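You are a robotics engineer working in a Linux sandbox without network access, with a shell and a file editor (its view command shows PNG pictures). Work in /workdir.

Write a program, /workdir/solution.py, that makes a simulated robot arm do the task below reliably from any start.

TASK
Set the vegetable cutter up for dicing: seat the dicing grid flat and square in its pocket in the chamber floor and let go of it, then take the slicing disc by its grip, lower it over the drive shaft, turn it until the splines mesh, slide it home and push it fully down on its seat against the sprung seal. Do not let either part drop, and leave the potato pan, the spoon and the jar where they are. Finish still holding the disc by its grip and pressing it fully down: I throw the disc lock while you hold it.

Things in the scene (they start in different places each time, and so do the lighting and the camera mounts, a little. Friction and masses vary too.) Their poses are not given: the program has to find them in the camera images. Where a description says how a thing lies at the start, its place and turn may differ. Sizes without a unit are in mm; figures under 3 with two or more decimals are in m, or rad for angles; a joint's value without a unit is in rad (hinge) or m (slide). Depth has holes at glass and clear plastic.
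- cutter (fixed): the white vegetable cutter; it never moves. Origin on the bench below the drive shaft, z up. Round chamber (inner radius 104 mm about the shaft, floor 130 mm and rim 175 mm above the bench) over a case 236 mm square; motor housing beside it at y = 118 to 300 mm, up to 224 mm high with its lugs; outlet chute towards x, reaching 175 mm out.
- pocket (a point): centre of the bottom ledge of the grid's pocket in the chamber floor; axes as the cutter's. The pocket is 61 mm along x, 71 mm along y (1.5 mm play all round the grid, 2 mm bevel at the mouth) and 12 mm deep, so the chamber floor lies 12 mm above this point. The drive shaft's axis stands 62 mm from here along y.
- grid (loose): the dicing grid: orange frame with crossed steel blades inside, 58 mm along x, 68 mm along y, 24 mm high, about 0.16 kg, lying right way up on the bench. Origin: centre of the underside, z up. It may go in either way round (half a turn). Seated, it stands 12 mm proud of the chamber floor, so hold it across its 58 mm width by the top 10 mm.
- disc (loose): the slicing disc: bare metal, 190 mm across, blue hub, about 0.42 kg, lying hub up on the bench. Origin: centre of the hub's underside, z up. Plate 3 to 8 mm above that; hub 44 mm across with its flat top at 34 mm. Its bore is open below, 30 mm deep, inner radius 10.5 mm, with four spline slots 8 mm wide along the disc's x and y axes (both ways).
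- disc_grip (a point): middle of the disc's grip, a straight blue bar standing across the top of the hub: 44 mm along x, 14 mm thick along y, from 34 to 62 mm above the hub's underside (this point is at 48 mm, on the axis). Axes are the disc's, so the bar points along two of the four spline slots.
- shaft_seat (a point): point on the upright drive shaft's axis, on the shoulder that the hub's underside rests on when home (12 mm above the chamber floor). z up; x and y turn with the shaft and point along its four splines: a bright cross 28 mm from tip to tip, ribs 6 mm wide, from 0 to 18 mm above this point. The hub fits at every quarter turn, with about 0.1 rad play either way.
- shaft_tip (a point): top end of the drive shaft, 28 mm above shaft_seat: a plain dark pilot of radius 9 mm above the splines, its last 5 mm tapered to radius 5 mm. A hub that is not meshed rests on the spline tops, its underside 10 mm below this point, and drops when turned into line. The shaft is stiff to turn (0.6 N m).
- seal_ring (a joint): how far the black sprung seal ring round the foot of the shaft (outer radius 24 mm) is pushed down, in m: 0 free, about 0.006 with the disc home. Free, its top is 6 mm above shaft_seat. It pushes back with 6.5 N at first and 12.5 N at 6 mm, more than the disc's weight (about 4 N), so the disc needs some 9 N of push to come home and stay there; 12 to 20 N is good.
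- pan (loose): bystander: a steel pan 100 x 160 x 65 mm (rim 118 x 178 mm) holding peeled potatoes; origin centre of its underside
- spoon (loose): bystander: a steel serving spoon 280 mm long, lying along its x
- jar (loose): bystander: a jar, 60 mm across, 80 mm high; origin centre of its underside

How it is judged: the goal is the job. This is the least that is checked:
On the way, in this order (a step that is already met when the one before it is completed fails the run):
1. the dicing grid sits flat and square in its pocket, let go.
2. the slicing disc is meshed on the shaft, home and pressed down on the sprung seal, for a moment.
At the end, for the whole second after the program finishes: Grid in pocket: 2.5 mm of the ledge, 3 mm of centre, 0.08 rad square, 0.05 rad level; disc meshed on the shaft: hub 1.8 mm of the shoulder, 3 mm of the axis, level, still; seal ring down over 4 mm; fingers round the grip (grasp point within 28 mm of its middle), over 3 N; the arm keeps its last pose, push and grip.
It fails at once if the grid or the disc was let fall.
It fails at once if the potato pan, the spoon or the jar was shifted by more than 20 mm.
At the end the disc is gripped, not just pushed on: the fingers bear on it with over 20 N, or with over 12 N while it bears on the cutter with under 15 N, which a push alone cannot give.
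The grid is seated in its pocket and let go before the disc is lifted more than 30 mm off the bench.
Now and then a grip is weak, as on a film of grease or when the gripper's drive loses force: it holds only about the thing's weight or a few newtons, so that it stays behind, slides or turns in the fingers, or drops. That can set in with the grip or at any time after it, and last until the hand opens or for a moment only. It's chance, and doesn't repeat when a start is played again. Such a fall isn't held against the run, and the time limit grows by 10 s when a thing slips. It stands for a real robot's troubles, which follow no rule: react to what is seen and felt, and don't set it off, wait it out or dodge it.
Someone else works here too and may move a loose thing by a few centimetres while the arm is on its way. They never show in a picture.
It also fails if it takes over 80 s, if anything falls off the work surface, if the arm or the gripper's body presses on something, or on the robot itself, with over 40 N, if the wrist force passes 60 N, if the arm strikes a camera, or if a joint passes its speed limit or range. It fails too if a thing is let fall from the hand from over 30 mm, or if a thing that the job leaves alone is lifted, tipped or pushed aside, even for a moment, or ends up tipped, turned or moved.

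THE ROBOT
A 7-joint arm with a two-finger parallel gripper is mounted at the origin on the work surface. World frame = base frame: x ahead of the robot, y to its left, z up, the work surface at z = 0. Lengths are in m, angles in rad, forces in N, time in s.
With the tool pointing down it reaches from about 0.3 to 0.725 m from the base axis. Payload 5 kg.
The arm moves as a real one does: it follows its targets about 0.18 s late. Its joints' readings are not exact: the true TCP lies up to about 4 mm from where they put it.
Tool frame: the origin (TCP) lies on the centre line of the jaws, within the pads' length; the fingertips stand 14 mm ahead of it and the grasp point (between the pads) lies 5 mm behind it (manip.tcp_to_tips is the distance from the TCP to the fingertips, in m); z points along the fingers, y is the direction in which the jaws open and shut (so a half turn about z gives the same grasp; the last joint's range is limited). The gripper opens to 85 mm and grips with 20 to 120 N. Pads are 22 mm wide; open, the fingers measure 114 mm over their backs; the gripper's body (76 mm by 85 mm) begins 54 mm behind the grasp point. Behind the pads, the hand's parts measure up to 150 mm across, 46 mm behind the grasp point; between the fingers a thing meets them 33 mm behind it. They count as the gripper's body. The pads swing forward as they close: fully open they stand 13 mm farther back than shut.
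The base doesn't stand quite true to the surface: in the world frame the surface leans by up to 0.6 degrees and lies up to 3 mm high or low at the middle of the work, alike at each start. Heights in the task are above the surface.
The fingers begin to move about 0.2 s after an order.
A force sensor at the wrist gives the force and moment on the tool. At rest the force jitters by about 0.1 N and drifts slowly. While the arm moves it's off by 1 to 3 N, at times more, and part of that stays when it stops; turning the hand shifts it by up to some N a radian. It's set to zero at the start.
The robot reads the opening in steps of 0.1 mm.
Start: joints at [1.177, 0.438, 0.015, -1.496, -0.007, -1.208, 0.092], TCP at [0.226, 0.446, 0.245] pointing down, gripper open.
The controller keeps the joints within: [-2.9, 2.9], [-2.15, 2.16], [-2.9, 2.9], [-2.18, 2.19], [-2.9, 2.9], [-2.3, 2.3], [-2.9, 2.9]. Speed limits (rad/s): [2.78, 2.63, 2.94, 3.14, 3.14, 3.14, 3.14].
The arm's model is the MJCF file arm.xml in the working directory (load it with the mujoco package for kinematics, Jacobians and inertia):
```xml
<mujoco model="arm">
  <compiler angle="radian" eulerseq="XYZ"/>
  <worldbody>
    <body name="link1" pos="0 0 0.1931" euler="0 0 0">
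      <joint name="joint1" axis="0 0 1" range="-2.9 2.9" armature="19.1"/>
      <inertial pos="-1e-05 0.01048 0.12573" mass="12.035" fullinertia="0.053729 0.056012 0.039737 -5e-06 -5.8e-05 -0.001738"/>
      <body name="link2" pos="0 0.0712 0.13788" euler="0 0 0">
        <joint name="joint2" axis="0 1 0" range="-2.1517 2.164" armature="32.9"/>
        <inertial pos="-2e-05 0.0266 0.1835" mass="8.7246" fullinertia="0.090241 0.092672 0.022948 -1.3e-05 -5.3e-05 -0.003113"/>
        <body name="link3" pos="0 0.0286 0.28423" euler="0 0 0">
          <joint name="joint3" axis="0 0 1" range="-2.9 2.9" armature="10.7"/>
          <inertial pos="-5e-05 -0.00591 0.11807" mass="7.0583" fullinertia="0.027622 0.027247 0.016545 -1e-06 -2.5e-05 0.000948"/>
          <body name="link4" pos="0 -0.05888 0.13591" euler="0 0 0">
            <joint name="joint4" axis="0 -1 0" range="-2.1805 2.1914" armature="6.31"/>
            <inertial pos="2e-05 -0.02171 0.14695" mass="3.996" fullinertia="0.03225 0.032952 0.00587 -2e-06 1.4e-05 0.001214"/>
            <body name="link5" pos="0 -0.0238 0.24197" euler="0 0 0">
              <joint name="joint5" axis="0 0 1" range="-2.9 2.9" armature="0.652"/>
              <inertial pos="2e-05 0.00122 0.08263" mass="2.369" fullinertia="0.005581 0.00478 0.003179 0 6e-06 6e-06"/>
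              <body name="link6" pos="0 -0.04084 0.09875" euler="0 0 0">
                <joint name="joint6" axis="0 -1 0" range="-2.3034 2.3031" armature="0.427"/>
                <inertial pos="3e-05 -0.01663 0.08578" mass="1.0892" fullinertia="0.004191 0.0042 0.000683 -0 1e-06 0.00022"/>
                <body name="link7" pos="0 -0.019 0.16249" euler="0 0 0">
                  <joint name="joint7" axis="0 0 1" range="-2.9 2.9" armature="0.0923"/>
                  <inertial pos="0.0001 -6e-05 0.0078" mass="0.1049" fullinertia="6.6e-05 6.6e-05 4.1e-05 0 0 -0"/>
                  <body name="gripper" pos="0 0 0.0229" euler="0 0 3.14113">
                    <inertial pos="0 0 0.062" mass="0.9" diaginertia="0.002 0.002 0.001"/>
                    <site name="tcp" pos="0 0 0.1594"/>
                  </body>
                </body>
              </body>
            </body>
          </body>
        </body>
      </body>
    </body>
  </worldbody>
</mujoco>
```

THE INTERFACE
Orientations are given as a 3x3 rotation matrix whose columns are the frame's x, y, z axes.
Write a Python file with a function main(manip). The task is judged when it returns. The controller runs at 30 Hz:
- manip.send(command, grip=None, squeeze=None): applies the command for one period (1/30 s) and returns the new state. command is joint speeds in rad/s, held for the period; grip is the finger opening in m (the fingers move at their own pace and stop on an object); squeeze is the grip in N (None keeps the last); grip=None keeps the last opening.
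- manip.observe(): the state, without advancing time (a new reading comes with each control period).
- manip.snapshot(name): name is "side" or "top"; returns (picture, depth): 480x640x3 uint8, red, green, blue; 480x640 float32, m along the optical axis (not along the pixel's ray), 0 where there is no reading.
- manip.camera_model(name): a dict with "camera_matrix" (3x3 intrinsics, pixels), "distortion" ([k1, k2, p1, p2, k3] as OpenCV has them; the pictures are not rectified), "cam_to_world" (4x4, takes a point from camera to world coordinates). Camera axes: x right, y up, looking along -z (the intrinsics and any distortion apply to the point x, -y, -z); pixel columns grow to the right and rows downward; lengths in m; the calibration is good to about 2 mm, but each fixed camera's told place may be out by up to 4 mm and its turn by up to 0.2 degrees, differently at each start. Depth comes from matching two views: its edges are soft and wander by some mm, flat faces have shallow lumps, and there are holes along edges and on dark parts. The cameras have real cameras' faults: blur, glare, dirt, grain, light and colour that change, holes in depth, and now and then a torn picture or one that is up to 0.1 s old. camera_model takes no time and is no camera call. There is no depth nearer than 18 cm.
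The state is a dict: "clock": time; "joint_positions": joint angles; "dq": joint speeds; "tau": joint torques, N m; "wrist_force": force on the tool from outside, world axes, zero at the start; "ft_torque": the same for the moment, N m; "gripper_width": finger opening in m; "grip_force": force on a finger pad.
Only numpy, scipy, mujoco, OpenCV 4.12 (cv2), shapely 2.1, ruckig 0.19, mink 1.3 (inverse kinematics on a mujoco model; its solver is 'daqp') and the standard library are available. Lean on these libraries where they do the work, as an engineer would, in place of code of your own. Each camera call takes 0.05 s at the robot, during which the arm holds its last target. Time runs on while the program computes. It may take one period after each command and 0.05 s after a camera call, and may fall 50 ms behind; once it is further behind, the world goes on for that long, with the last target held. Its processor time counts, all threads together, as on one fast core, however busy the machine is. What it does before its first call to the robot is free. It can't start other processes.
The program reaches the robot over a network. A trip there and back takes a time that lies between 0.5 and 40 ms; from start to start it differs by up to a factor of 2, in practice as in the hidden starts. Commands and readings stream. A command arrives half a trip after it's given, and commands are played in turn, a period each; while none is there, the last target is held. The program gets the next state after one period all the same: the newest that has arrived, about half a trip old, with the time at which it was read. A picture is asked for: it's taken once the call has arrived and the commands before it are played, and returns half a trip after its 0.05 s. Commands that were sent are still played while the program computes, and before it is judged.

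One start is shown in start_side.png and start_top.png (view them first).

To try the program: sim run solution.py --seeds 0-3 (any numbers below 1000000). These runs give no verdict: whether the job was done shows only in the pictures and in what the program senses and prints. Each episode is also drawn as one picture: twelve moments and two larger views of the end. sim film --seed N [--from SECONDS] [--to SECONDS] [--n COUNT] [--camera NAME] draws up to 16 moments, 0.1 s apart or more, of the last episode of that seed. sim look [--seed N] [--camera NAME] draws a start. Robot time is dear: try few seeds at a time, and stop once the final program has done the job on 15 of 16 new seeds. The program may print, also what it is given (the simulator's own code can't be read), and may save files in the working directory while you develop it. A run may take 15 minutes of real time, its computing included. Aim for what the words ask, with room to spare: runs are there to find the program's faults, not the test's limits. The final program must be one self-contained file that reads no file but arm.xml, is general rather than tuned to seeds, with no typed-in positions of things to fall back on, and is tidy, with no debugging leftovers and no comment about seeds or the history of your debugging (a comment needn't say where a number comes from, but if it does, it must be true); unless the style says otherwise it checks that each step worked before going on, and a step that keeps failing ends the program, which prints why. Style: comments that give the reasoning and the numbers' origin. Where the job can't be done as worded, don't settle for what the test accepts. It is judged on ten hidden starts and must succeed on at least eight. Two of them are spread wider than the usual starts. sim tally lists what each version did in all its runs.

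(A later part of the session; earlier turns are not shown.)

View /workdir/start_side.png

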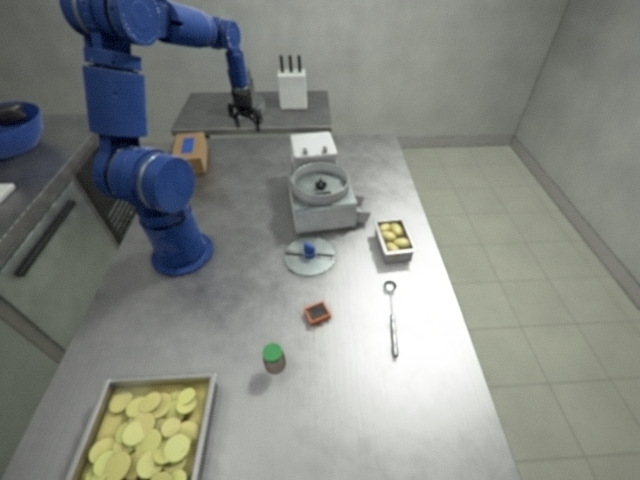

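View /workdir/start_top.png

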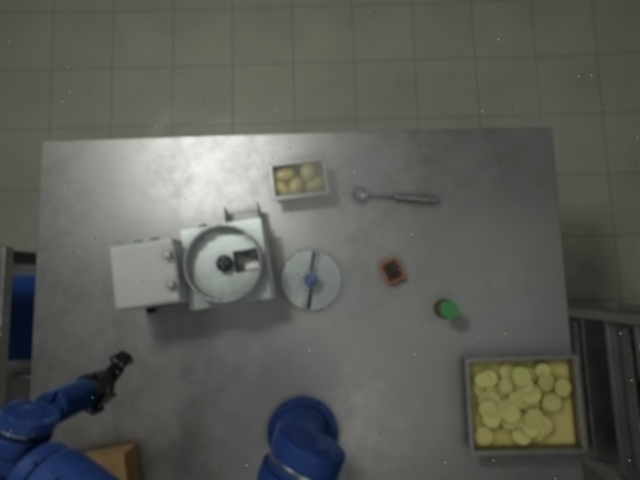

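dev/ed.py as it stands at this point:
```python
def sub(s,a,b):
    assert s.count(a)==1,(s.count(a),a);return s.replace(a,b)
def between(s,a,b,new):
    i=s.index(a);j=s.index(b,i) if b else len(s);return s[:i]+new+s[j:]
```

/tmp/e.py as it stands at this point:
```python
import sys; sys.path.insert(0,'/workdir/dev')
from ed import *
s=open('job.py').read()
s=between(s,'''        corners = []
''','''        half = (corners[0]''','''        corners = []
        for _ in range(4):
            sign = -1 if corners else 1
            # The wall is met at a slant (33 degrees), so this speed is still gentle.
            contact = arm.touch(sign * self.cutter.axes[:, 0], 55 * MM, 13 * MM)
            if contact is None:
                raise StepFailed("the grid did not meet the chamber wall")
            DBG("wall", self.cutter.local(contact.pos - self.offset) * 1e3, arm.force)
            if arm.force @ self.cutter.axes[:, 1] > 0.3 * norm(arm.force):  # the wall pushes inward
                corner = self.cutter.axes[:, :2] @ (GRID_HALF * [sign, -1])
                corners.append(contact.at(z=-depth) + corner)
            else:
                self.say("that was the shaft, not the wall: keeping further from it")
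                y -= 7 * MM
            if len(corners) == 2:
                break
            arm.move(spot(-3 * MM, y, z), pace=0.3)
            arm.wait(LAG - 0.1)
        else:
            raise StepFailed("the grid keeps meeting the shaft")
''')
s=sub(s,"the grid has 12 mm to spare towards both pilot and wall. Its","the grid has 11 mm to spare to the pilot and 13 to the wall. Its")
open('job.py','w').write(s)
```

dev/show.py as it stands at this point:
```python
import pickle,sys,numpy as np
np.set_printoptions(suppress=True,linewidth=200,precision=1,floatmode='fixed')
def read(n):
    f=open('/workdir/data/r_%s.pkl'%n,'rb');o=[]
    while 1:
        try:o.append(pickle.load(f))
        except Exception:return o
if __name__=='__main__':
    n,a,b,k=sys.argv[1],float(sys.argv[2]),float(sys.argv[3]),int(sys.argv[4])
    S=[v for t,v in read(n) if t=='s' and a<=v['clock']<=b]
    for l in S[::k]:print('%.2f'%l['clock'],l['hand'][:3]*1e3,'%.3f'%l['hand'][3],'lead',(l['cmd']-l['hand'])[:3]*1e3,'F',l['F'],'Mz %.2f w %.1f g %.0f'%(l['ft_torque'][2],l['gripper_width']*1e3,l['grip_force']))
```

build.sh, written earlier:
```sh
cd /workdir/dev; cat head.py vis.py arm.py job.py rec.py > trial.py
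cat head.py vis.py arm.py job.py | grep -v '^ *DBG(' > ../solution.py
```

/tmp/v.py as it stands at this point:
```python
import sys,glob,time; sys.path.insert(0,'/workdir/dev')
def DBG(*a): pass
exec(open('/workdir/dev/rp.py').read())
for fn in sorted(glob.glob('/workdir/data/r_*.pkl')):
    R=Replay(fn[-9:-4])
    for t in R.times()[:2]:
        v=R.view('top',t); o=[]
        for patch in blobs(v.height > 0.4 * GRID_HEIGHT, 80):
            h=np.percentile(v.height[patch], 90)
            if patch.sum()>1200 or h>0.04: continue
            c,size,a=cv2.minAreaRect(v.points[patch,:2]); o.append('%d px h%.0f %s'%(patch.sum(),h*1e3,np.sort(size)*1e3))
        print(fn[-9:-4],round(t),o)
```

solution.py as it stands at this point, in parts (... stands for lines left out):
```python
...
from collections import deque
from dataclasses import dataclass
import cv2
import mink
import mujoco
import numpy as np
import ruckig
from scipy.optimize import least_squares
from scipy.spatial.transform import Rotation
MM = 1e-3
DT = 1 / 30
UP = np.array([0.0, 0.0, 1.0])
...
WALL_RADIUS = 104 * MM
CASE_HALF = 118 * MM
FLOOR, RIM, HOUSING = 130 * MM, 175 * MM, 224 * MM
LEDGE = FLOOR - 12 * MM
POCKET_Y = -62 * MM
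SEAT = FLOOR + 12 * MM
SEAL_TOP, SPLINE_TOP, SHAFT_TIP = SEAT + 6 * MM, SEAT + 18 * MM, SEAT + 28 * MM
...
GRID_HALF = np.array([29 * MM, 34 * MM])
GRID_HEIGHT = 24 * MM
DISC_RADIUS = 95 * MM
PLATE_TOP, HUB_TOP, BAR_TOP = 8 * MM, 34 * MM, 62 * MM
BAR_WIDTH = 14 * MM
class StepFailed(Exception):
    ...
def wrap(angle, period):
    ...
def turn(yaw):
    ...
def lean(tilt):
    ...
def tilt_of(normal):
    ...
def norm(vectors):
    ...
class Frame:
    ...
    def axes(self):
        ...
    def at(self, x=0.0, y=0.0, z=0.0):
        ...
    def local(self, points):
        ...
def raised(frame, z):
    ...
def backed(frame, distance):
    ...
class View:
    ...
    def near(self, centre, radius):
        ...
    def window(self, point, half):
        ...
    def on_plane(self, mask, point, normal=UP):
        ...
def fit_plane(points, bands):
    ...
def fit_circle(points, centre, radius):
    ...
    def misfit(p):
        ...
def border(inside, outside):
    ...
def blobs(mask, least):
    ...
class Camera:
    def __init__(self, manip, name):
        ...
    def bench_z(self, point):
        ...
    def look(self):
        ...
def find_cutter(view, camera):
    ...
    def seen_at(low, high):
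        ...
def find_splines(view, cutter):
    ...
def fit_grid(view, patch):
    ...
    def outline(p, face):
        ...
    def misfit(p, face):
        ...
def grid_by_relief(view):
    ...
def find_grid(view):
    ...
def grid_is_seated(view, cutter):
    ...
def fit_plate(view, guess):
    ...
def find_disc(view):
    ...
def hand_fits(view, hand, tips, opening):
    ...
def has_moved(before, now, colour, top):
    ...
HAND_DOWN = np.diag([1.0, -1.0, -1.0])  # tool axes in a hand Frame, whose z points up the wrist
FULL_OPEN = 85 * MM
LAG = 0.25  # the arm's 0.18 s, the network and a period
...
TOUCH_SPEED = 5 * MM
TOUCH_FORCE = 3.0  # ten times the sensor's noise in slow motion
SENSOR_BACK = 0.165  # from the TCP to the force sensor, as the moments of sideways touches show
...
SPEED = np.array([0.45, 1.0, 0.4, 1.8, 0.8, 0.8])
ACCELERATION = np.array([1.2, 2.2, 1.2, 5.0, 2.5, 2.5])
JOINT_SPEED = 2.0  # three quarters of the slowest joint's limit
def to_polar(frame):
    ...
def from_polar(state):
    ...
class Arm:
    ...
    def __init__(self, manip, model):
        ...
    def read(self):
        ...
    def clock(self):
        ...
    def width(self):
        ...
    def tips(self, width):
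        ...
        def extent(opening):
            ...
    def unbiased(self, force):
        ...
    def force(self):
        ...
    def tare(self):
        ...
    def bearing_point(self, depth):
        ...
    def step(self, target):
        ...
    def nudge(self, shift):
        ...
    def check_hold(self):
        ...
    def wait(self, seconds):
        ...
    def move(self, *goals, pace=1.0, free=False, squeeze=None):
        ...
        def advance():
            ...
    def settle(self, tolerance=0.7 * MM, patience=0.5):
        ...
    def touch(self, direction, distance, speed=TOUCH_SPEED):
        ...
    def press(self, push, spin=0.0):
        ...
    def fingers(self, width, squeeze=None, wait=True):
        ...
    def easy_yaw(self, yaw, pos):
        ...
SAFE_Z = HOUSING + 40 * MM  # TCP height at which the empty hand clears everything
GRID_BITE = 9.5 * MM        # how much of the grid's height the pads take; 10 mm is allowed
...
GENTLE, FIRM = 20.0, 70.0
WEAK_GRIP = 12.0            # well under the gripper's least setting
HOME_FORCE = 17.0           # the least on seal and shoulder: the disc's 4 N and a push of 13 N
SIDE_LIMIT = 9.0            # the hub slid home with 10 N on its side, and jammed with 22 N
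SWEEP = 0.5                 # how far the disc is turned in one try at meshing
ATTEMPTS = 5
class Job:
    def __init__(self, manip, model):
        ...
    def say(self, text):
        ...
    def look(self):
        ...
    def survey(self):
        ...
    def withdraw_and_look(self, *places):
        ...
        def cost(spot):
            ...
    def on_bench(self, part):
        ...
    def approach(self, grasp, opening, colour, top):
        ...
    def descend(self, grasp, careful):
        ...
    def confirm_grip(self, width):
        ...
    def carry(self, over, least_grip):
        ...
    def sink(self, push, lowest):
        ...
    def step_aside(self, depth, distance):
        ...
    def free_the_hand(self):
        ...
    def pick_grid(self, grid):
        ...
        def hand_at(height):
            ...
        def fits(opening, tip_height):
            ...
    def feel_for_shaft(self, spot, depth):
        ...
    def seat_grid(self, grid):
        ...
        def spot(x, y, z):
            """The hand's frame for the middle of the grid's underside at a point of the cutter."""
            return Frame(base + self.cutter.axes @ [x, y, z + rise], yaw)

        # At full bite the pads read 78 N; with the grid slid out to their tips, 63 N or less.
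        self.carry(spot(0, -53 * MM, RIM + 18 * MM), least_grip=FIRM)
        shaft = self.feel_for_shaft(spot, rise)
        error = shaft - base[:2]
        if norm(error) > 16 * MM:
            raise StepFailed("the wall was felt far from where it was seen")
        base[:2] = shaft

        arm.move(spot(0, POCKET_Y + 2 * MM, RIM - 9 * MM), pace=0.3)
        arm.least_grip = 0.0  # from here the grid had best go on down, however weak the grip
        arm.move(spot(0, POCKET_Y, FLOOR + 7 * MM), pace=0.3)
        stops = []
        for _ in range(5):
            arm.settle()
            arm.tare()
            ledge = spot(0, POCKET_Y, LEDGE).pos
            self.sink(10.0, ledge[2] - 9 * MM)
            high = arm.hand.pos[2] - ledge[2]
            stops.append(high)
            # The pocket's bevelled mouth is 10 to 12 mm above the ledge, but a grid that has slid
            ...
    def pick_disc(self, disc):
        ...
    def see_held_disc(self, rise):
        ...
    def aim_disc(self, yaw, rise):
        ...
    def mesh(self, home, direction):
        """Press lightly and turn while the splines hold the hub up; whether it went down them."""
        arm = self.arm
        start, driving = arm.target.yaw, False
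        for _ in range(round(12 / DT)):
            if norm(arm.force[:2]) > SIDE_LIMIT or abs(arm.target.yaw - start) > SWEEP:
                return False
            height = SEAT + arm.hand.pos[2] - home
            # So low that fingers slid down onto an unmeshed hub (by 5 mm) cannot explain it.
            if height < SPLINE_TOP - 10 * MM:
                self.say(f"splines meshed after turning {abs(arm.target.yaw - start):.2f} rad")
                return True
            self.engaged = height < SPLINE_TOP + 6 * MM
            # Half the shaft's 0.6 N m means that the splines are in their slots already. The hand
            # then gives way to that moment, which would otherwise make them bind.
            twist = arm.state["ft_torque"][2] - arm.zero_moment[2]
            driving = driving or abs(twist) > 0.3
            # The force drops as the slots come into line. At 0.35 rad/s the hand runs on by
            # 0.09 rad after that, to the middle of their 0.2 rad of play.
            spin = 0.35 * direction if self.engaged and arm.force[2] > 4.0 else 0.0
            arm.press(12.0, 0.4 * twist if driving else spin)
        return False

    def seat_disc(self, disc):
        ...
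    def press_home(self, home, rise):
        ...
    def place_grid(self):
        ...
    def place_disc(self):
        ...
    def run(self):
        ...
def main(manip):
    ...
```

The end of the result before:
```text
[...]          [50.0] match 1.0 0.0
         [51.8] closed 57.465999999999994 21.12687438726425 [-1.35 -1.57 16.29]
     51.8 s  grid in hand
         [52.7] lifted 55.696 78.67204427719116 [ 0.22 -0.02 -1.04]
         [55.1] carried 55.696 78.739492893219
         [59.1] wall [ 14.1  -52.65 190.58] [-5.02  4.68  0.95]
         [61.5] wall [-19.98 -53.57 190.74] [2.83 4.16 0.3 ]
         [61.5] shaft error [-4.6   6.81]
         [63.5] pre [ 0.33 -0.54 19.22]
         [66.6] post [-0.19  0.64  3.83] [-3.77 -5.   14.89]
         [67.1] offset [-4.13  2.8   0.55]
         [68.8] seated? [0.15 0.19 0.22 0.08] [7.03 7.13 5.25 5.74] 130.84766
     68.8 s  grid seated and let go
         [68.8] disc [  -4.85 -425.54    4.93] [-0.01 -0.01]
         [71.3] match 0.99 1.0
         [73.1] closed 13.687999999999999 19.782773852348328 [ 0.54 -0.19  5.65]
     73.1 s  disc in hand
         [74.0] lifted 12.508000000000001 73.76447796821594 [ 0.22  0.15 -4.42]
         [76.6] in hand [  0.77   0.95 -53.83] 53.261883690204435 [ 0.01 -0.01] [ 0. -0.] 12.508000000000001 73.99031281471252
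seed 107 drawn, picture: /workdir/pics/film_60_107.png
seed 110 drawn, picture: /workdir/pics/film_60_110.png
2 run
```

```bash
cd /workdir/dev && cat > /tmp/v.py <<'EOF'
import sys,glob,time; sys.path.insert(0,'/workdir/dev')
def DBG(*a): pass
exec(open('/workdir/dev/rp.py').read())
for fn in sorted(glob.glob('/workdir/data/r_*.pkl')):
    R=Replay(fn[-9:-4]); S=R.S
    w=np.array([s['gripper_width'] for s in S]);g=np.array([s['grip_force'] for s in S]);P=np.array([s['hand'][:3] for s in S]);F=np.array([s['F'] for s in S])
    held=(abs(w-0.0565)<0.002)&(g>15)
    out=[]
    st=np.where(held[1:]&~held[:-1])[0]+1; en=np.where(~held[1:]&held[:-1])[0]
    for a,b in zip(st,en):
        if P[a,2]<0.06 and 0.13<P[b,2]<0.17:
            bz=R.cam['top'].bench_z
            out.append(round(1e3*(P[b-8,2]-P[a,2]-(bz(P[b])-bz(P[a]))-LEDGE),1))
    print(fn[-9:-4],out)
EOF
python /tmp/v.py
```

```text
2362d [np.float64(0.5)]
2cf31 [np.float64(0.4)]
3332f [np.float64(1.2)]
39486 [np.float64(2.3)]
4b2fc [np.float64(1.2)]
59c31 [np.float64(1.1)]
5e577 [np.float64(3.3)]
62a50 [np.float64(-0.3)]
790f6 [np.float64(1.6)]
7cd50 [np.float64(1.0)]
868a6 [np.float64(-1.0)]
8f090 [np.float64(4.8)]
926de [np.float64(1.2)]
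a0d01 [np.float64(3.7)]
cb219 [np.float64(0.1)]
ce4da []
d2fb2 [np.float64(-0.3)]
d5a9a [np.float64(0.5)]
ded43 [np.float64(0.4)]
```

```bash
cd /workdir/dev && cat > /tmp/e.py <<'EOF'
import sys; sys.path.insert(0,'/workdir/dev')
from ed import *
s=open('job.py').read()
s=between(s,'''            # The pocket's bevelled mouth is''','''                break
''','''            # A seated grid read -1 to 4 mm here, and the pocket's bevelled mouth is 10 to 12 mm
            # higher. One that has slid or tipped in the fingers stops high too, but is in all
            # the same if it went well past where another try stopped.
            if high < 8.5 * MM or (high < 12 * MM and max(stops) - high > 6 * MM):
''')
open('job.py','w').write(s)
EOF
python /tmp/e.py; sh build.sh; awk 'length>100{print FILENAME": "FNR": "length}' ../solution.py; sed -n '/^_desc=Job/,$p' trial_faults.py > /tmp/inj; cat trial.py /tmp/inj > trial_faults.py; cd ..; sim run dev/trial_faults.py --seeds 107
```

```text
seed 107: ran (61.49 s, 0.27 s of it while the program computed)
  peaks (forces smoothed over 0.04 s; joint_speed as a share of its limit): {'wrist_N': 40.06, 'joint_speed': 0.43}
  printed:
    log 5e577
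         [0.0] cutter [ 0.52  0.32 -0.01] 0.1 disc [ 0.56 -0.1  -0.  ]
         [0.0] misfit 0.09
         [0.0] grid [-125.14 -695.42    6.86] [-0.02 -0.02]
         [0.0] opening 85.0 [0.085, 0.078]
         [4.0] match 1.0 0.0
         [7.5] zoff 0.47631796090739054
         [9.6] closed 57.465999999999994 20.678710341453552 [-0.41  0.01  4.17]
      9.6 s  grid in hand
         [10.4] lifted 55.696 78.52070689201355 [-0.19 -0.24 -1.24]
         [12.8] carried 55.696 78.56408357620239
         [17.0] wall [ 15.61 -52.16 191.  ] [-3.81  3.93  0.41]
         [19.5] wall [-21.11 -52.92 191.14] [2.87 3.5  0.04]
         [19.5] shaft error [-4.21  6.8 ]
         [21.6] pre [ 0.34 -0.6  19.08]
         [23.5] post [-0.01  0.57 10.3 ] [-0.93 -4.39 12.74]
     23.5 s  the grid is caught 10 mm above the pocket's ledge
         [23.5] bearing [-15.1   29.69] [-0.93 -4.39 12.74]
         [25.1] pre [ 0.01  0.53 17.21]
         [27.1] post [-0.2   0.4   6.82] [-2.97  1.43 12.42]
         [27.6] offset [-3.84  3.04  0.48]
         [29.4] seated? [0.15 0.22 0.24 0.07] [7.41 7.47 3.9  4.43] 131.02216
     29.4 s  grid seated and let go
         [29.4] disc [  -4.24 -424.53    5.09] [-0.02 -0.01]
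         [31.8] match 0.99 1.0
         [33.6] closed 13.569999999999999 22.778196930885315 [-0.69  0.69  7.54]
     33.6 s  disc in hand
     34.2 s  disc: the grip has gone weak
     34.4 s  while putting it down: the part slipped out of the fingers
         [36.9] disc [  -1.77 -425.18    5.31] [-0.01 -0.  ]
         [39.1] match 0.99 0.0
         [40.9] closed 13.569999999999999 22.907427549362183 [-2.44  1.18 11.72]
     40.9 s  disc in hand
         [41.8] lifted 12.508000000000001 73.86725306510925 [-0.09 -0.3  -4.39]
         [44.4] in hand [ -0.67  -0.4  -53.79] 53.169361362468145 [ 0.   -0.01] [-0. -0.] 12.508000000000001 73.96417379379272
         [49.5] no mesh [ 2.05 -5.22 37.23] 18.94974663983831 -0.5016666666666687
     49.5 s  not meshed, 6 N sideways: lifting off to try again
     56.7 s  splines meshed after turning 0.18 rad
     60.2 s  pressed 5.9 mm against the seal, seen +0.7 mm from its seat, bearing with 22 N, gripped with 77 N
     60.2 s  disc home and held down: ready for the lock
seed 107 drawn, picture: /workdir/pics/film_61_107.png
1 run
```

```bash
cd /workdir/dev && python show.py 5e577 46.5 51 2
```

```text
46.50 [513.7 323.6 216.2] 1.815 lead [-0.3 -0.6 -2.3] F [-0.2  0.1 -0.2] Mz 0.11 w 12.5 g 74
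46.57 [513.7 323.6 216.0] 1.815 lead [-0.3 -0.6 -2.4] F [-0.1  0.2  0.1] Mz 0.12 w 12.5 g 74
46.63 [513.7 323.6 215.8] 1.815 lead [-0.3 -0.6 -2.6] F [ 0.2 -0.4  0.0] Mz 0.11 w 12.5 g 74
46.70 [513.5 323.9 215.4] 1.815 lead [-0.2 -0.9 -2.6] F [-0.5  0.0  0.1] Mz 0.12 w 12.5 g 74
46.77 [513.4 323.9 214.6] 1.815 lead [-0.1 -0.9 -2.2] F [-0.6  0.1  0.2] Mz 0.11 w 12.5 g 74
46.83 [513.4 323.8 213.8] 1.815 lead [ 0.0 -0.8 -1.8] F [-0.2 -0.0  0.0] Mz 0.12 w 12.5 g 74
46.90 [513.4 323.8 213.1] 1.815 lead [-0.0 -0.8 -1.5] F [ 1.1 -0.9  1.8] Mz 0.12 w 12.5 g 74
46.97 [513.5 323.8 212.7] 1.815 lead [-0.1 -0.8 -1.4] F [ 1.7 -1.5  3.0] Mz 0.12 w 12.5 g 74
47.03 [513.6 323.9 212.5] 1.815 lead [-0.2 -0.9 -1.6] F [ 2.0 -1.8  3.5] Mz 0.09 w 12.5 g 74
47.10 [513.6 323.9 212.3] 1.815 lead [-0.3 -0.9 -1.6] F [ 3.4 -2.1  0.4] Mz 0.12 w 12.5 g 74
47.17 [513.6 323.9 211.9] 1.815 lead [-0.3 -0.9 -1.6] F [ 4.3 -2.8  1.7] Mz 0.10 w 12.5 g 74
47.23 [513.6 323.9 211.5] 1.815 lead [-0.2 -0.9 -1.6] F [ 5.3 -3.1  1.6] Mz 0.10 w 12.5 g 74
47.30 [513.7 323.8 211.2] 1.815 lead [-0.3 -0.8 -1.6] F [ 5.3 -3.4  1.6] Mz 0.11 w 12.5 g 74
47.37 [513.7 323.8 210.9] 1.815 lead [-0.3 -0.8 -1.6] F [ 5.7 -3.7  1.7] Mz 0.10 w 12.5 g 74
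47.43 [513.8 323.8 210.6] 1.815 lead [-0.4 -0.8 -1.6] F [ 5.8 -3.7  1.7] Mz 0.10 w 12.5 g 74
47.50 [513.8 323.9 210.3] 1.815 lead [-0.4 -0.9 -1.6] F [ 5.9 -3.9  2.0] Mz 0.12 w 12.5 g 74
47.57 [513.8 323.9 209.9] 1.815 lead [-0.4 -0.9 -1.6] F [ 6.3 -3.8  1.9] Mz 0.10 w 12.5 g 74
47.63 [513.8 323.9 209.6] 1.815 lead [-0.4 -0.9 -1.6] F [ 6.4 -3.9  1.9] Mz 0.09 w 12.5 g 74
47.70 [513.8 324.0 209.2] 1.815 lead [-0.4 -1.0 -1.6] F [ 6.3 -3.7  2.0] Mz 0.11 w 12.5 g 74
47.77 [513.8 323.9 208.9] 1.815 lead [-0.4 -0.9 -1.6] F [ 6.5 -4.1  1.9] Mz 0.12 w 12.5 g 74
47.83 [513.8 324.0 208.6] 1.815 lead [-0.5 -1.0 -1.6] F [ 6.5 -3.9  2.2] Mz 0.11 w 12.5 g 74
47.90 [513.8 324.0 208.3] 1.815 lead [-0.5 -1.0 -1.6] F [ 6.6 -3.9  2.0] Mz 0.10 w 12.5 g 74
47.97 [513.9 324.0 207.9] 1.815 lead [-0.5 -1.0 -1.7] F [ 6.8 -4.3  2.0] Mz 0.12 w 12.5 g 74
48.03 [513.9 324.0 207.6] 1.815 lead [-0.5 -1.0 -1.7] F [ 7.0 -4.1  2.3] Mz 0.10 w 12.5 g 74
48.10 [513.9 324.0 207.4] 1.815 lead [-0.5 -1.0 -1.7] F [ 5.9 -4.2  7.8] Mz 0.10 w 12.5 g 75
48.17 [514.0 324.0 207.3] 1.813 lead [-0.6 -1.0 -1.8] F [ 5.0 -4.5  9.6] Mz 0.14 w 12.5 g 75
48.23 [513.9 324.0 207.2] 1.803 lead [-0.6 -1.0 -1.8] F [ 4.4 -4.2 11.5] Mz 0.16 w 12.5 g 75
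48.30 [514.0 324.0 207.2] 1.788 lead [-0.6 -1.0 -1.8] F [ 4.3 -4.0 11.6] Mz 0.18 w 12.5 g 76
48.37 [514.0 324.0 207.1] 1.769 lead [-0.6 -1.0 -1.7] F [ 3.9 -4.5 12.1] Mz 0.15 w 12.5 g 76
48.43 [513.9 324.0 207.0] 1.747 lead [-0.6 -1.0 -1.7] F [ 4.1 -4.8 11.3] Mz 0.15 w 12.5 g 76
48.50 [513.9 324.0 206.9] 1.725 lead [-0.5 -1.0 -1.7] F [ 3.9 -4.8  9.8] Mz 0.16 w 12.5 g 76
48.57 [513.9 324.0 206.9] 1.703 lead [-0.5 -1.0 -1.7] F [ 4.4 -5.0  8.9] Mz 0.15 w 12.5 g 75
48.63 [513.9 324.0 206.8] 1.679 lead [-0.5 -1.0 -1.8] F [ 4.2 -4.9 10.0] Mz 0.12 w 12.5 g 75
48.70 [513.9 324.0 206.7] 1.656 lead [-0.5 -0.9 -1.8] F [ 4.7 -4.7  9.8] Mz 0.13 w 12.5 g 75
48.77 [513.9 324.0 206.7] 1.633 lead [-0.5 -1.0 -1.8] F [ 4.9 -5.0 10.6] Mz 0.13 w 12.5 g 76
48.83 [513.9 324.0 206.6] 1.610 lead [-0.5 -1.0 -1.9] F [ 4.9 -5.6 10.1] Mz 0.08 w 12.5 g 75
48.90 [513.9 324.0 206.6] 1.586 lead [-0.5 -1.0 -1.9] F [ 3.8 -5.4 12.0] Mz 0.11 w 12.5 g 76
48.97 [513.9 324.0 206.6] 1.563 lead [-0.5 -0.9 -1.9] F [ 4.0 -5.5 13.8] Mz 0.11 w 12.5 g 76
49.03 [513.9 324.0 206.7] 1.540 lead [-0.6 -1.0 -2.0] F [ 3.6 -5.5 16.3] Mz 0.13 w 12.5 g 76
49.10 [513.9 323.9 206.7] 1.516 lead [-0.6 -0.9 -2.0] F [ 3.4 -6.1 18.5] Mz 0.15 w 12.5 g 77
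49.17 [513.9 324.0 206.7] 1.493 lead [-0.6 -1.0 -2.0] F [ 3.2 -6.0 21.3] Mz 0.13 w 12.5 g 77
49.23 [514.0 324.0 206.8] 1.470 lead [-0.6 -1.0 -2.1] F [ 3.8 -5.4 24.6] Mz 0.14 w 12.5 g 77
49.30 [514.0 323.9 206.8] 1.446 lead [-0.6 -0.9 -2.0] F [ 3.7 -5.0 27.7] Mz 0.11 w 12.5 g 78
49.37 [514.0 324.0 206.8] 1.423 lead [-0.6 -1.0 -2.1] F [ 2.8 -5.1 31.8] Mz 0.14 w 12.5 g 79
49.43 [514.0 324.0 206.8] 1.400 lead [-0.6 -1.0 -2.1] F [ 2.5 -5.7 34.3] Mz 0.13 w 12.5 g 79
49.50 [514.0 324.0 206.8] 1.377 lead [-0.6 -1.0 -2.1] F [ 2.0 -5.2 37.2] Mz 0.12 w 12.5 g 79
49.57 [514.0 324.0 206.8] 1.354 lead [-0.6 -1.0 -1.9] F [ 1.3 -5.7 40.1] Mz 0.15 w 12.5 g 80
49.63 [514.0 324.0 206.9] 1.336 lead [-0.7 -1.0 -0.6] F [ 1.0 -5.6 42.3] Mz 0.13 w 12.5 g 80
49.70 [514.0 324.0 206.9] 1.326 lead [-0.6 -1.0  2.7] F [ 0.8 -5.2 43.4] Mz 0.16 w 12.5 g 80
49.77 [514.0 324.0 206.9] 1.320 lead [-0.6 -1.0  7.9] F [ 1.0 -5.2 44.8] Mz 0.14 w 12.5 g 80
49.83 [514.0 324.0 207.0] 1.317 lead [-0.6 -1.0 14.1] F [ 2.3 -5.5 25.6] Mz 0.10 w 12.5 g 78
49.90 [513.0 323.4 208.0] 1.315 lead [ 0.4 -0.4 19.2] F [ 2.9 -2.3 -0.9] Mz 0.03 w 12.5 g 74
49.97 [511.6 322.5 210.4] 1.314 lead [ 1.7  0.5 21.7] F [ 1.4 -1.3 -1.7] Mz 0.05 w 12.5 g 74
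50.03 [511.7 322.6 215.2] 1.314 lead [ 1.7  0.4 19.6] F [-0.8 -0.4 -1.3] Mz 0.05 w 12.5 g 74
50.10 [512.6 323.2 221.8] 1.314 lead [ 0.8 -0.2 14.0] F [-0.5  0.3  0.0] Mz 0.03 w 12.5 g 74
50.17 [513.5 323.9 228.0] 1.313 lead [-0.2 -0.9  7.9] F [-0.0 -0.2  0.9] Mz 0.05 w 12.5 g 74
50.23 [513.8 324.1 232.4] 1.313 lead [-0.4 -1.1  3.5] F [-0.5  0.4  0.7] Mz 0.06 w 12.5 g 74
50.30 [513.6 324.0 234.7] 1.313 lead [-0.2 -1.0  1.1] F [-0.1  0.1  0.5] Mz 0.04 w 12.5 g 74
50.37 [513.3 323.8 235.4] 1.314 lead [ 0.0 -0.8  0.4] F [-0.2  0.2  0.3] Mz 0.03 w 12.5 g 74
50.43 [513.2 323.7 235.7] 1.329 lead [ 0.2 -0.7  0.2] F [-0.7  0.5 -0.1] Mz 0.03 w 12.5 g 74
50.50 [513.2 323.7 235.8] 1.356 lead [ 0.2 -0.7  0.1] F [-0.1 -0.3  0.4] Mz 0.04 w 12.5 g 74
50.57 [513.2 323.7 235.9] 1.402 lead [ 0.2 -0.7 -0.0] F [-0.0  0.3  0.2] Mz 0.06 w 12.5 g 74
50.63 [513.2 323.7 235.9] 1.463 lead [ 0.2 -0.7 -0.0] F [-0.3  0.5  0.1] Mz 0.07 w 12.5 g 74
50.70 [513.2 323.7 235.9] 1.534 lead [ 0.2 -0.7 -0.0] F [ 0.0 -0.0  0.7] Mz 0.09 w 12.5 g 74
50.77 [513.2 323.7 235.9] 1.608 lead [ 0.2 -0.7 -0.0] F [0.5 0.1 0.5] Mz 0.10 w 12.5 g 74
50.83 [513.2 323.6 235.8] 1.675 lead [ 0.2 -0.6  0.0] F [-0.2 -0.1  0.3] Mz 0.11 w 12.5 g 74
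50.90 [513.1 323.7 235.8] 1.728 lead [ 0.2 -0.7  0.0] F [-0.0  0.0  0.5] Mz 0.12 w 12.5 g 74
50.97 [513.1 323.7 235.9] 1.765 lead [ 0.2 -0.7  0.0] F [-0.4 -0.2  0.4] Mz 0.13 w 12.5 g 74
```

```bash
cd /workdir/dev && cat > /tmp/e.py <<'EOF'
import sys; sys.path.insert(0,'/workdir/dev')
from ed import *
s=open('job.py').read()
s=sub(s,'''            if norm(arm.force[:2]) > SIDE_LIMIT or abs(arm.target.yaw - start) > SWEEP:
                return False
''','''            # An off-centre hub binds sideways, or rides up the splines' edges as it turns.
            binding = norm(arm.force[:2]) > SIDE_LIMIT or arm.force[2] > 22.0
            if binding or abs(arm.target.yaw - start) > SWEEP:
                return False
''')
open('job.py','w').write(s)
EOF
python /tmp/e.py; sh build.sh; cd ..; awk 'length>100{print FILENAME": "FNR": "length}' solution.py; python -c "import solution" && sim run solution.py --seeds 200-205
```

```text
seed 200: ran (49.02 s, 1.69 s of it while the program computed)
  peaks (forces smoothed over 0.04 s; joint_speed as a share of its limit): {'wrist_N': 28.23, 'joint_speed': 0.61}
  printed:
     10.3 s  grid in hand
     29.7 s  grid seated and let go
     34.7 s  disc in hand
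     44.6 s  splines meshed after turning 0.20 rad
     47.7 s  pressed 6.1 mm against the seal, seen -0.3 mm from its seat, bearing with 21 N, gripped with 77 N
     47.7 s  disc home and held down: ready for the lock
seed 201: ran (52.62 s, 1.47 s of it while the program computed)
  peaks (forces smoothed over 0.04 s; joint_speed as a share of its limit): {'wrist_N': 27.58, 'joint_speed': 0.63}
  printed:
      9.6 s  grid in hand
     25.6 s  the grid is caught 10 mm above the pocket's ledge
     32.9 s  grid seated and let go
     37.4 s  disc in hand
     47.2 s  splines meshed after turning 0.23 rad
     51.3 s  pressed 6.1 mm against the seal, seen +0.1 mm from its seat, bearing with 22 N, gripped with 77 N
     51.3 s  disc home and held down: ready for the lock
seed 202: ran (56.6 s, 1.29 s of it while the program computed)
  peaks (forces smoothed over 0.04 s; joint_speed as a share of its limit): {'wrist_N': 21.41, 'joint_speed': 0.58}
  printed:
     10.2 s  grid in hand
     24.3 s  the grid is caught 11 mm above the pocket's ledge
     31.3 s  grid seated and let go
     35.7 s  disc in hand
     44.9 s  not meshed, 9 N sideways: lifting off to try again
     51.5 s  splines meshed after turning 0.08 rad
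     55.3 s  pressed 6.2 mm against the seal, seen -0.8 mm from its seat, bearing with 22 N, gripped with 77 N
     55.3 s  disc home and held down: ready for the lock
seed 203: ran (55.93 s, 1.68 s of it while the program computed)
  peaks (forces smoothed over 0.04 s; joint_speed as a share of its limit): {'wrist_N': 19.85, 'joint_speed': 0.63}; upsets: ['grid was moved 23 mm at 4.6 s']
  printed:
      5.0 s  grid: the part has been moved
     15.8 s  grid in hand
     35.7 s  grid seated and let go
     40.5 s  disc in hand
     50.3 s  splines meshed after turning 0.20 rad
     54.6 s  pressed 6.2 mm against the seal, seen +0.4 mm from its seat, bearing with 23 N, gripped with 77 N
     54.6 s  disc home and held down: ready for the lock
seed 204: ran (46.01 s, 0.33 s of it while the program computed)
  peaks (forces smoothed over 0.04 s; joint_speed as a share of its limit): {'wrist_N': 23.33, 'joint_speed': 0.55}
  printed:
      8.7 s  grid in hand
     25.1 s  grid seated and let go
     29.8 s  disc in hand
     40.2 s  splines meshed after turning 0.22 rad
     44.7 s  pressed 6.3 mm against the seal, seen -0.4 mm from its seat, bearing with 25 N, gripped with 78 N
     44.7 s  disc home and held down: ready for the lock
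seed 205: ran (51.43 s, 0.25 s of it while the program computed)
  peaks (forces smoothed over 0.04 s; joint_speed as a share of its limit): {'wrist_N': 19.78, 'joint_speed': 0.63}; upsets: ['grid was moved 21 mm at 3.2 s']
  printed:
      3.8 s  grid: the part has been moved
     13.5 s  grid in hand
     33.0 s  grid seated and let go
     37.7 s  disc in hand
     46.3 s  splines meshed after turning 0.06 rad
     50.1 s  pressed 6.1 mm against the seal, seen -0.4 mm from its seat, bearing with 22 N, gripped with 77 N
     50.1 s  disc home and held down: ready for the lock
seed 200 drawn, picture: /workdir/pics/film_67_200.png
seed 201 drawn, picture: /workdir/pics/film_67_201.png
seed 202 drawn, picture: /workdir/pics/film_67_202.png
seed 203 drawn, picture: /workdir/pics/film_67_203.png
seed 204 drawn, picture: /workdir/pics/film_67_204.png
seed 205 drawn, picture: /workdir/pics/film_67_205.png
6 run
```

```bash
cd /workdir && sim run solution.py --seeds 206-210
```

```text
seed 206: ran (64.27 s, 0.66 s of it while the program computed)
  peaks (forces smoothed over 0.04 s; joint_speed as a share of its limit): {'wrist_N': 21.57, 'joint_speed': 0.62}; upsets: ['grid was moved 22 mm at 3.6 s']
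  printed:
      4.1 s  grid: the part has been moved
     14.6 s  grid in hand
     28.7 s  the grid is caught 13 mm above the pocket's ledge
     32.2 s  the grid is caught 12 mm above the pocket's ledge
     34.7 s  the grid is caught 13 mm above the pocket's ledge
     37.7 s  the grid is caught 12 mm above the pocket's ledge
     44.7 s  grid seated and let go
     49.3 s  disc in hand
     58.9 s  splines meshed after turning 0.22 rad
     63.0 s  pressed 6.1 mm against the seal, seen -0.2 mm from its seat, bearing with 22 N, gripped with 77 N
     63.0 s  disc home and held down: ready for the lock
seed 207: ran (50.41 s, 0.72 s of it while the program computed)
  peaks (forces smoothed over 0.04 s; joint_speed as a share of its limit): {'wrist_N': 23.31, 'joint_speed': 0.63}; upsets: ['grid was moved 16 mm at 2.7 s']
  printed:
      3.9 s  grid: the part has been moved
     12.8 s  grid in hand
     31.8 s  grid seated and let go
     36.1 s  disc in hand
     45.3 s  splines meshed after turning 0.16 rad
     49.1 s  pressed 6.1 mm against the seal, seen +0.3 mm from its seat, bearing with 21 N, gripped with 77 N
     49.1 s  disc home and held down: ready for the lock
seed 208: ran (47.51 s, 0.88 s of it while the program computed)
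  peaks (forces smoothed over 0.04 s; joint_speed as a share of its limit): {'wrist_N': 15.7, 'joint_speed': 0.63}
  printed:
      9.2 s  grid in hand
     28.2 s  grid seated and let go
     32.9 s  disc in hand
     42.5 s  splines meshed after turning 0.19 rad
     46.2 s  pressed 6.1 mm against the seal, seen -0.1 mm from its seat, bearing with 20 N, gripped with 77 N
     46.2 s  disc home and held down: ready for the lock
seed 209: ran (47.37 s, 0.76 s of it while the program computed)
  peaks (forces smoothed over 0.04 s; joint_speed as a share of its limit): {'wrist_N': 18.81, 'joint_speed': 0.63}
  printed:
      9.9 s  grid in hand
     28.6 s  grid seated and let go
     33.1 s  disc in hand
     42.5 s  splines meshed after turning 0.13 rad
     46.1 s  pressed 6.1 mm against the seal, seen -1.5 mm from its seat, bearing with 22 N, gripped with 77 N
     46.1 s  disc home and held down: ready for the lock
seed 210: ran (52.33 s, 0.24 s of it while the program computed)
  peaks (forces smoothed over 0.04 s; joint_speed as a share of its limit): {'wrist_N': 19.04, 'joint_speed': 0.63}; upsets: ['grid was moved 23 mm at 2.8 s']
  printed:
      3.3 s  grid: the part has been moved
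     13.7 s  grid in hand
     32.8 s  grid seated and let go
     37.2 s  disc in hand
     46.9 s  splines meshed after turning 0.20 rad
     51.0 s  pressed 6.3 mm against the seal, seen -0.1 mm from its seat, bearing with 22 N, gripped with 77 N
     51.0 s  disc home and held down: ready for the lock
seed 206 drawn, picture: /workdir/pics/film_72_206.png
seed 207 drawn, picture: /workdir/pics/film_72_207.png
seed 208 drawn, picture: /workdir/pics/film_72_208.png
seed 209 drawn, picture: /workdir/pics/film_72_209.png
seed 210 drawn, picture: /workdir/pics/film_72_210.png
5 run
```

```bash
cd /workdir && sim run solution.py --seeds 211-215
```

```text
seed 211: ran (59.06 s, 0.92 s of it while the program computed)
  peaks (forces smoothed over 0.04 s; joint_speed as a share of its limit): {'wrist_N': 24.92, 'joint_speed': 0.6}; upsets: ['grid was moved 22 mm at 4.0 s']
  printed:
      4.5 s  grid: the part has been moved
     14.7 s  grid in hand
     31.8 s  the grid is caught 9 mm above the pocket's ledge
     34.4 s  the grid is caught 15 mm above the pocket's ledge
     41.0 s  grid seated and let go
     45.0 s  disc in hand
     54.1 s  splines meshed after turning 0.20 rad
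     57.8 s  pressed 6.5 mm against the seal, seen +0.8 mm from its seat, bearing with 19 N, gripped with 77 N
     57.8 s  disc home and held down: ready for the lock
seed 212: ran (46.76 s, 0.84 s of it while the program computed)
  peaks (forces smoothed over 0.04 s; joint_speed as a share of its limit): {'wrist_N': 21.41, 'joint_speed': 0.62}
  printed:
      9.3 s  grid in hand
     28.2 s  grid seated and let go
     32.3 s  disc in hand
     41.4 s  splines meshed after turning 0.20 rad
     45.5 s  pressed 6.1 mm against the seal, seen -0.0 mm from its seat, bearing with 23 N, gripped with 77 N
     45.5 s  disc home and held down: ready for the lock
seed 213: ran (47.38 s, 0.99 s of it while the program computed)
  peaks (forces smoothed over 0.04 s; joint_speed as a share of its limit): {'wrist_N': 20.5, 'joint_speed': 0.63}
  printed:
      9.1 s  grid in hand
     28.2 s  grid seated and let go
     32.9 s  disc in hand
     42.4 s  splines meshed after turning 0.15 rad
     46.1 s  pressed 6.1 mm against the seal, seen -0.2 mm from its seat, bearing with 21 N, gripped with 77 N
     46.1 s  disc home and held down: ready for the lock
seed 214: ran (52.48 s, 0.95 s of it while the program computed)
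  peaks (forces smoothed over 0.04 s; joint_speed as a share of its limit): {'wrist_N': 25.58, 'joint_speed': 0.63}; upsets: ['grid was moved 24 mm at 4.0 s']
  printed:
      4.7 s  grid: the part has been moved
     14.5 s  grid in hand
     33.8 s  grid seated and let go
     37.9 s  disc in hand
     47.5 s  splines meshed after turning 0.21 rad
     51.2 s  pressed 5.8 mm against the seal, seen +0.3 mm from its seat, bearing with 22 N, gripped with 77 N
     51.2 s  disc home and held down: ready for the lock
seed 215: ran (64.56 s, 0.47 s of it while the program computed)
  peaks (forces smoothed over 0.04 s; joint_speed as a share of its limit): {'wrist_N': 17.93, 'joint_speed': 0.63}; upsets: ['grid was moved 25 mm at 3.3 s']
  printed:
      4.1 s  grid: the part has been moved
     14.1 s  grid in hand
     14.7 s  grid: the part slipped out of the fingers
     21.4 s  grid in hand
     41.2 s  grid seated and let go
     45.7 s  disc in hand
     53.3 s  not meshed, 9 N sideways: lifting off to try again
     59.7 s  splines meshed after turning 0.15 rad
     63.2 s  pressed 6.1 mm against the seal, seen -0.5 mm from its seat, bearing with 21 N, gripped with 77 N
     63.2 s  disc home and held down: ready for the lock
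seed 211 drawn, picture: /workdir/pics/film_77_211.png
seed 212 drawn, picture: /workdir/pics/film_77_212.png
seed 213 drawn, picture: /workdir/pics/film_77_213.png
seed 214 drawn, picture: /workdir/pics/film_77_214.png
seed 215 drawn, picture: /workdir/pics/film_77_215.png
5 run
```

```bash
cd /workdir && python - <<'EOF'
import subprocess,cv2,numpy as np,glob,os
T={200:29.7,201:32.9,202:31.3,203:35.7,204:25.1,205:33.0,206:44.7,207:31.8,208:28.2,209:28.6,210:32.8,211:41.0,212:28.2,213:28.2,214:33.8,215:41.2}
tiles=[]
for s,t in T.items():
    o=subprocess.run(f'sim film --seed {s} --from {t-0.3} --to {t-0.1} --n 1 --camera top',shell=True,capture_output=True,text=True).stdout
    a=cv2.imread(o.split()[-1]); H,W=a.shape[:2]
    if s==200: print(a.shape)
    a=cv2.resize(a[:450,:600] if W>=1200 else a,(640,480))
    b=cv2.imread(sorted(glob.glob(f'pics/film_*_{s}.png'),key=os.path.getmtime)[-1])
    A=cv2.resize(a[160:320,140:300],(240,240),interpolation=cv2.INTER_CUBIC)
    B=cv2.resize(b[675+110:675+230,600+235:600+355],(240,240),interpolation=cv2.INTER_CUBIC)
    cv2.putText(A,str(s),(4,18),0,0.6,(0,255,255),2)
    tiles.append(np.hstack([A,B]))
cv2.imwrite('/tmp/a.png',np.vstack([np.hstack(tiles[i:i+4]) for i in range(0,16,4)]))
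EOF
sim tally | tail -12; grep -nE "DBG|seed|TODO" solution.py
```

View /tmp/a.png

```text
(450, 1200, 3)
version 12, dev/trial.py: 6 runs, on seeds 8-10,12-14; peak wrist force 24 N, highest fall 4 mm, largest shift of a thing to be left alone 0 mm
version 13, dev/trial_drop.py: 1 runs, on seeds 11; peak wrist force 24 N, highest fall 5 mm, largest shift of a thing to be left alone 0 mm
version 14, dev/trial_faults.py: 1 runs, on seeds 14; peak wrist force 23 N, highest fall 0 mm, largest shift of a thing to be left alone 0 mm
version 15, solution.py: 4 runs, on seeds 100-103; peak wrist force 25 N, highest fall 0 mm, largest shift of a thing to be left alone 0 mm
version 16, dev/trial.py: 1 runs, on seeds 101; peak wrist force 21 N, highest fall 0 mm, largest shift of a thing to be left alone 0 mm
version 17, solution.py: 8 runs, on seeds 104-111; peak wrist force 31 N, highest fall 0 mm, largest shift of a thing to be left alone 0 mm
version 18, dev/trial.py: 1 runs, on seeds 108; peak wrist force 30 N, highest fall 0 mm, largest shift of a thing to be left alone 0 mm
version 19, dev/trial.py: 2 runs, on seeds 107-108; peak wrist force 20 N, highest fall 0 mm, largest shift of a thing to be left alone 0 mm
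version 20, dev/trial_faults.py: 2 runs, on seeds 108,110; peak wrist force 32 N, highest fall 3 mm, largest shift of a thing to be left alone 0 mm
version 21, dev/trial_faults.py: 2 runs, on seeds 107,110; peak wrist force 35 N, highest fall 0 mm, largest shift of a thing to be left alone 0 mm
version 22, dev/trial_faults.py: 1 runs, on seeds 107; peak wrist force 40 N, highest fall 0 mm, largest shift of a thing to be left alone 0 mm
version 23, solution.py as it stands: 16 runs, on seeds 200-215; peak wrist force 28 N, highest fall 0 mm, largest shift of a thing to be left alone 0 mm
```

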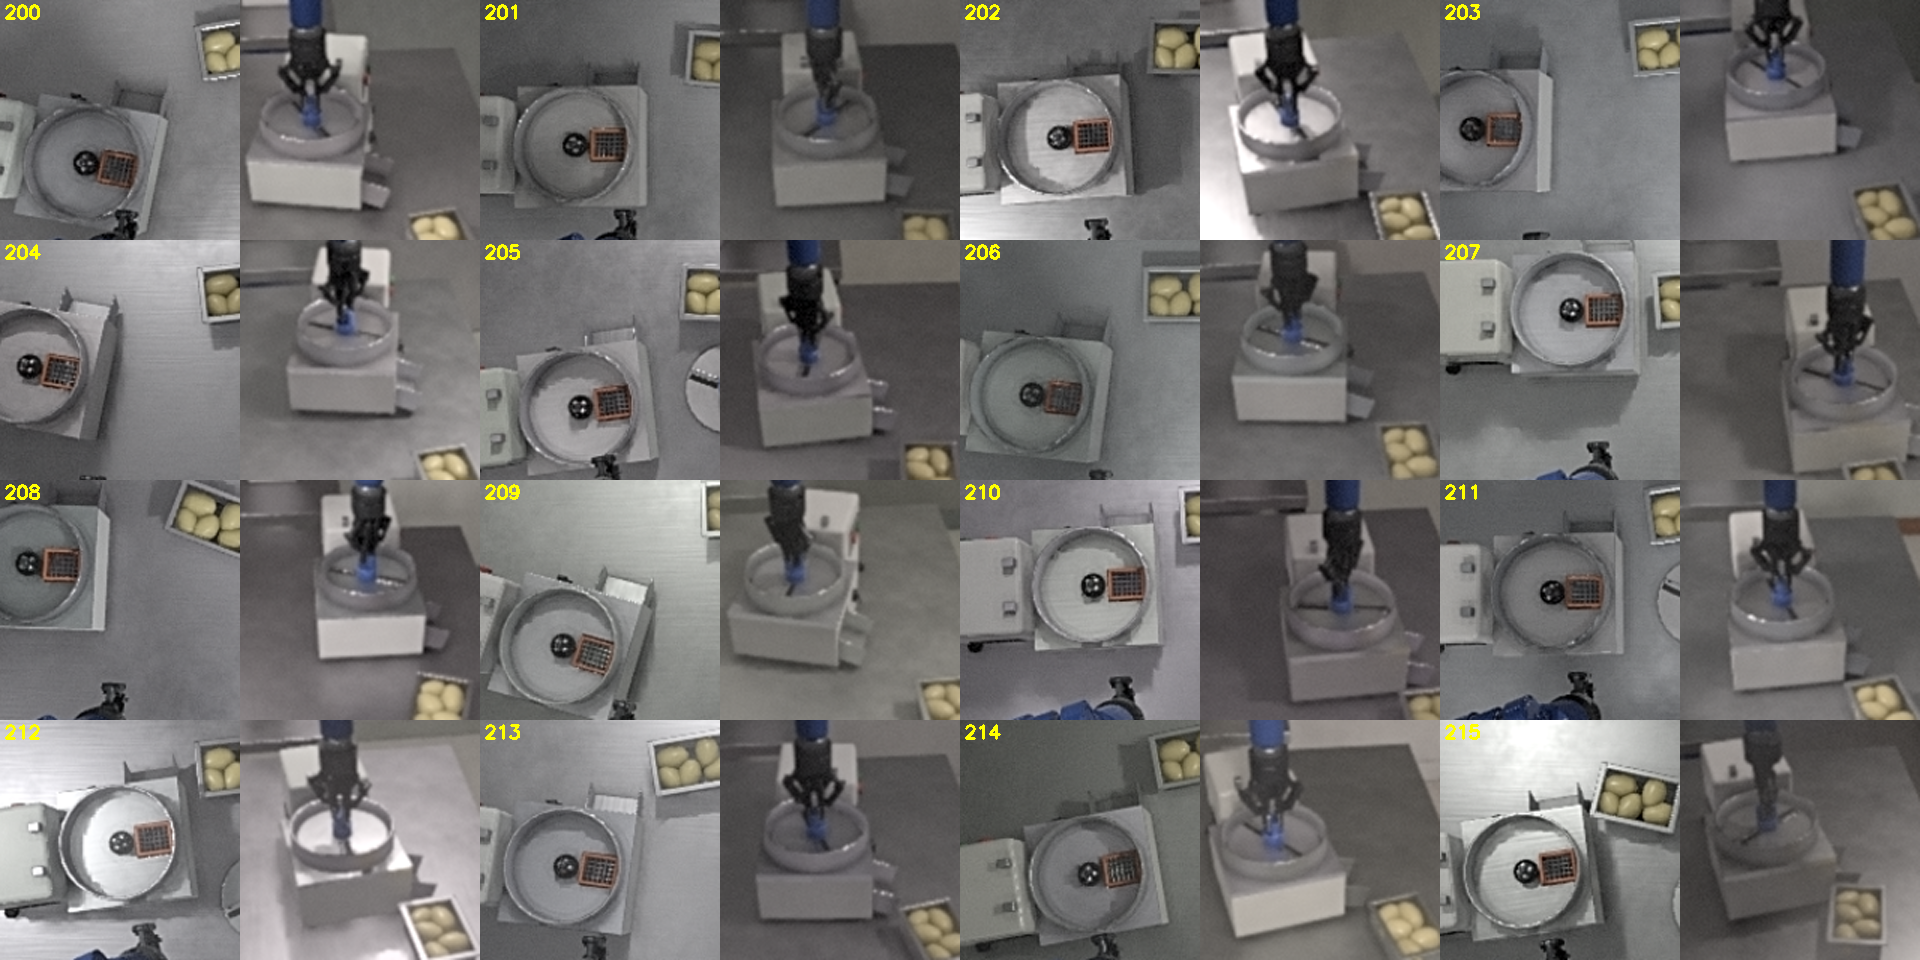

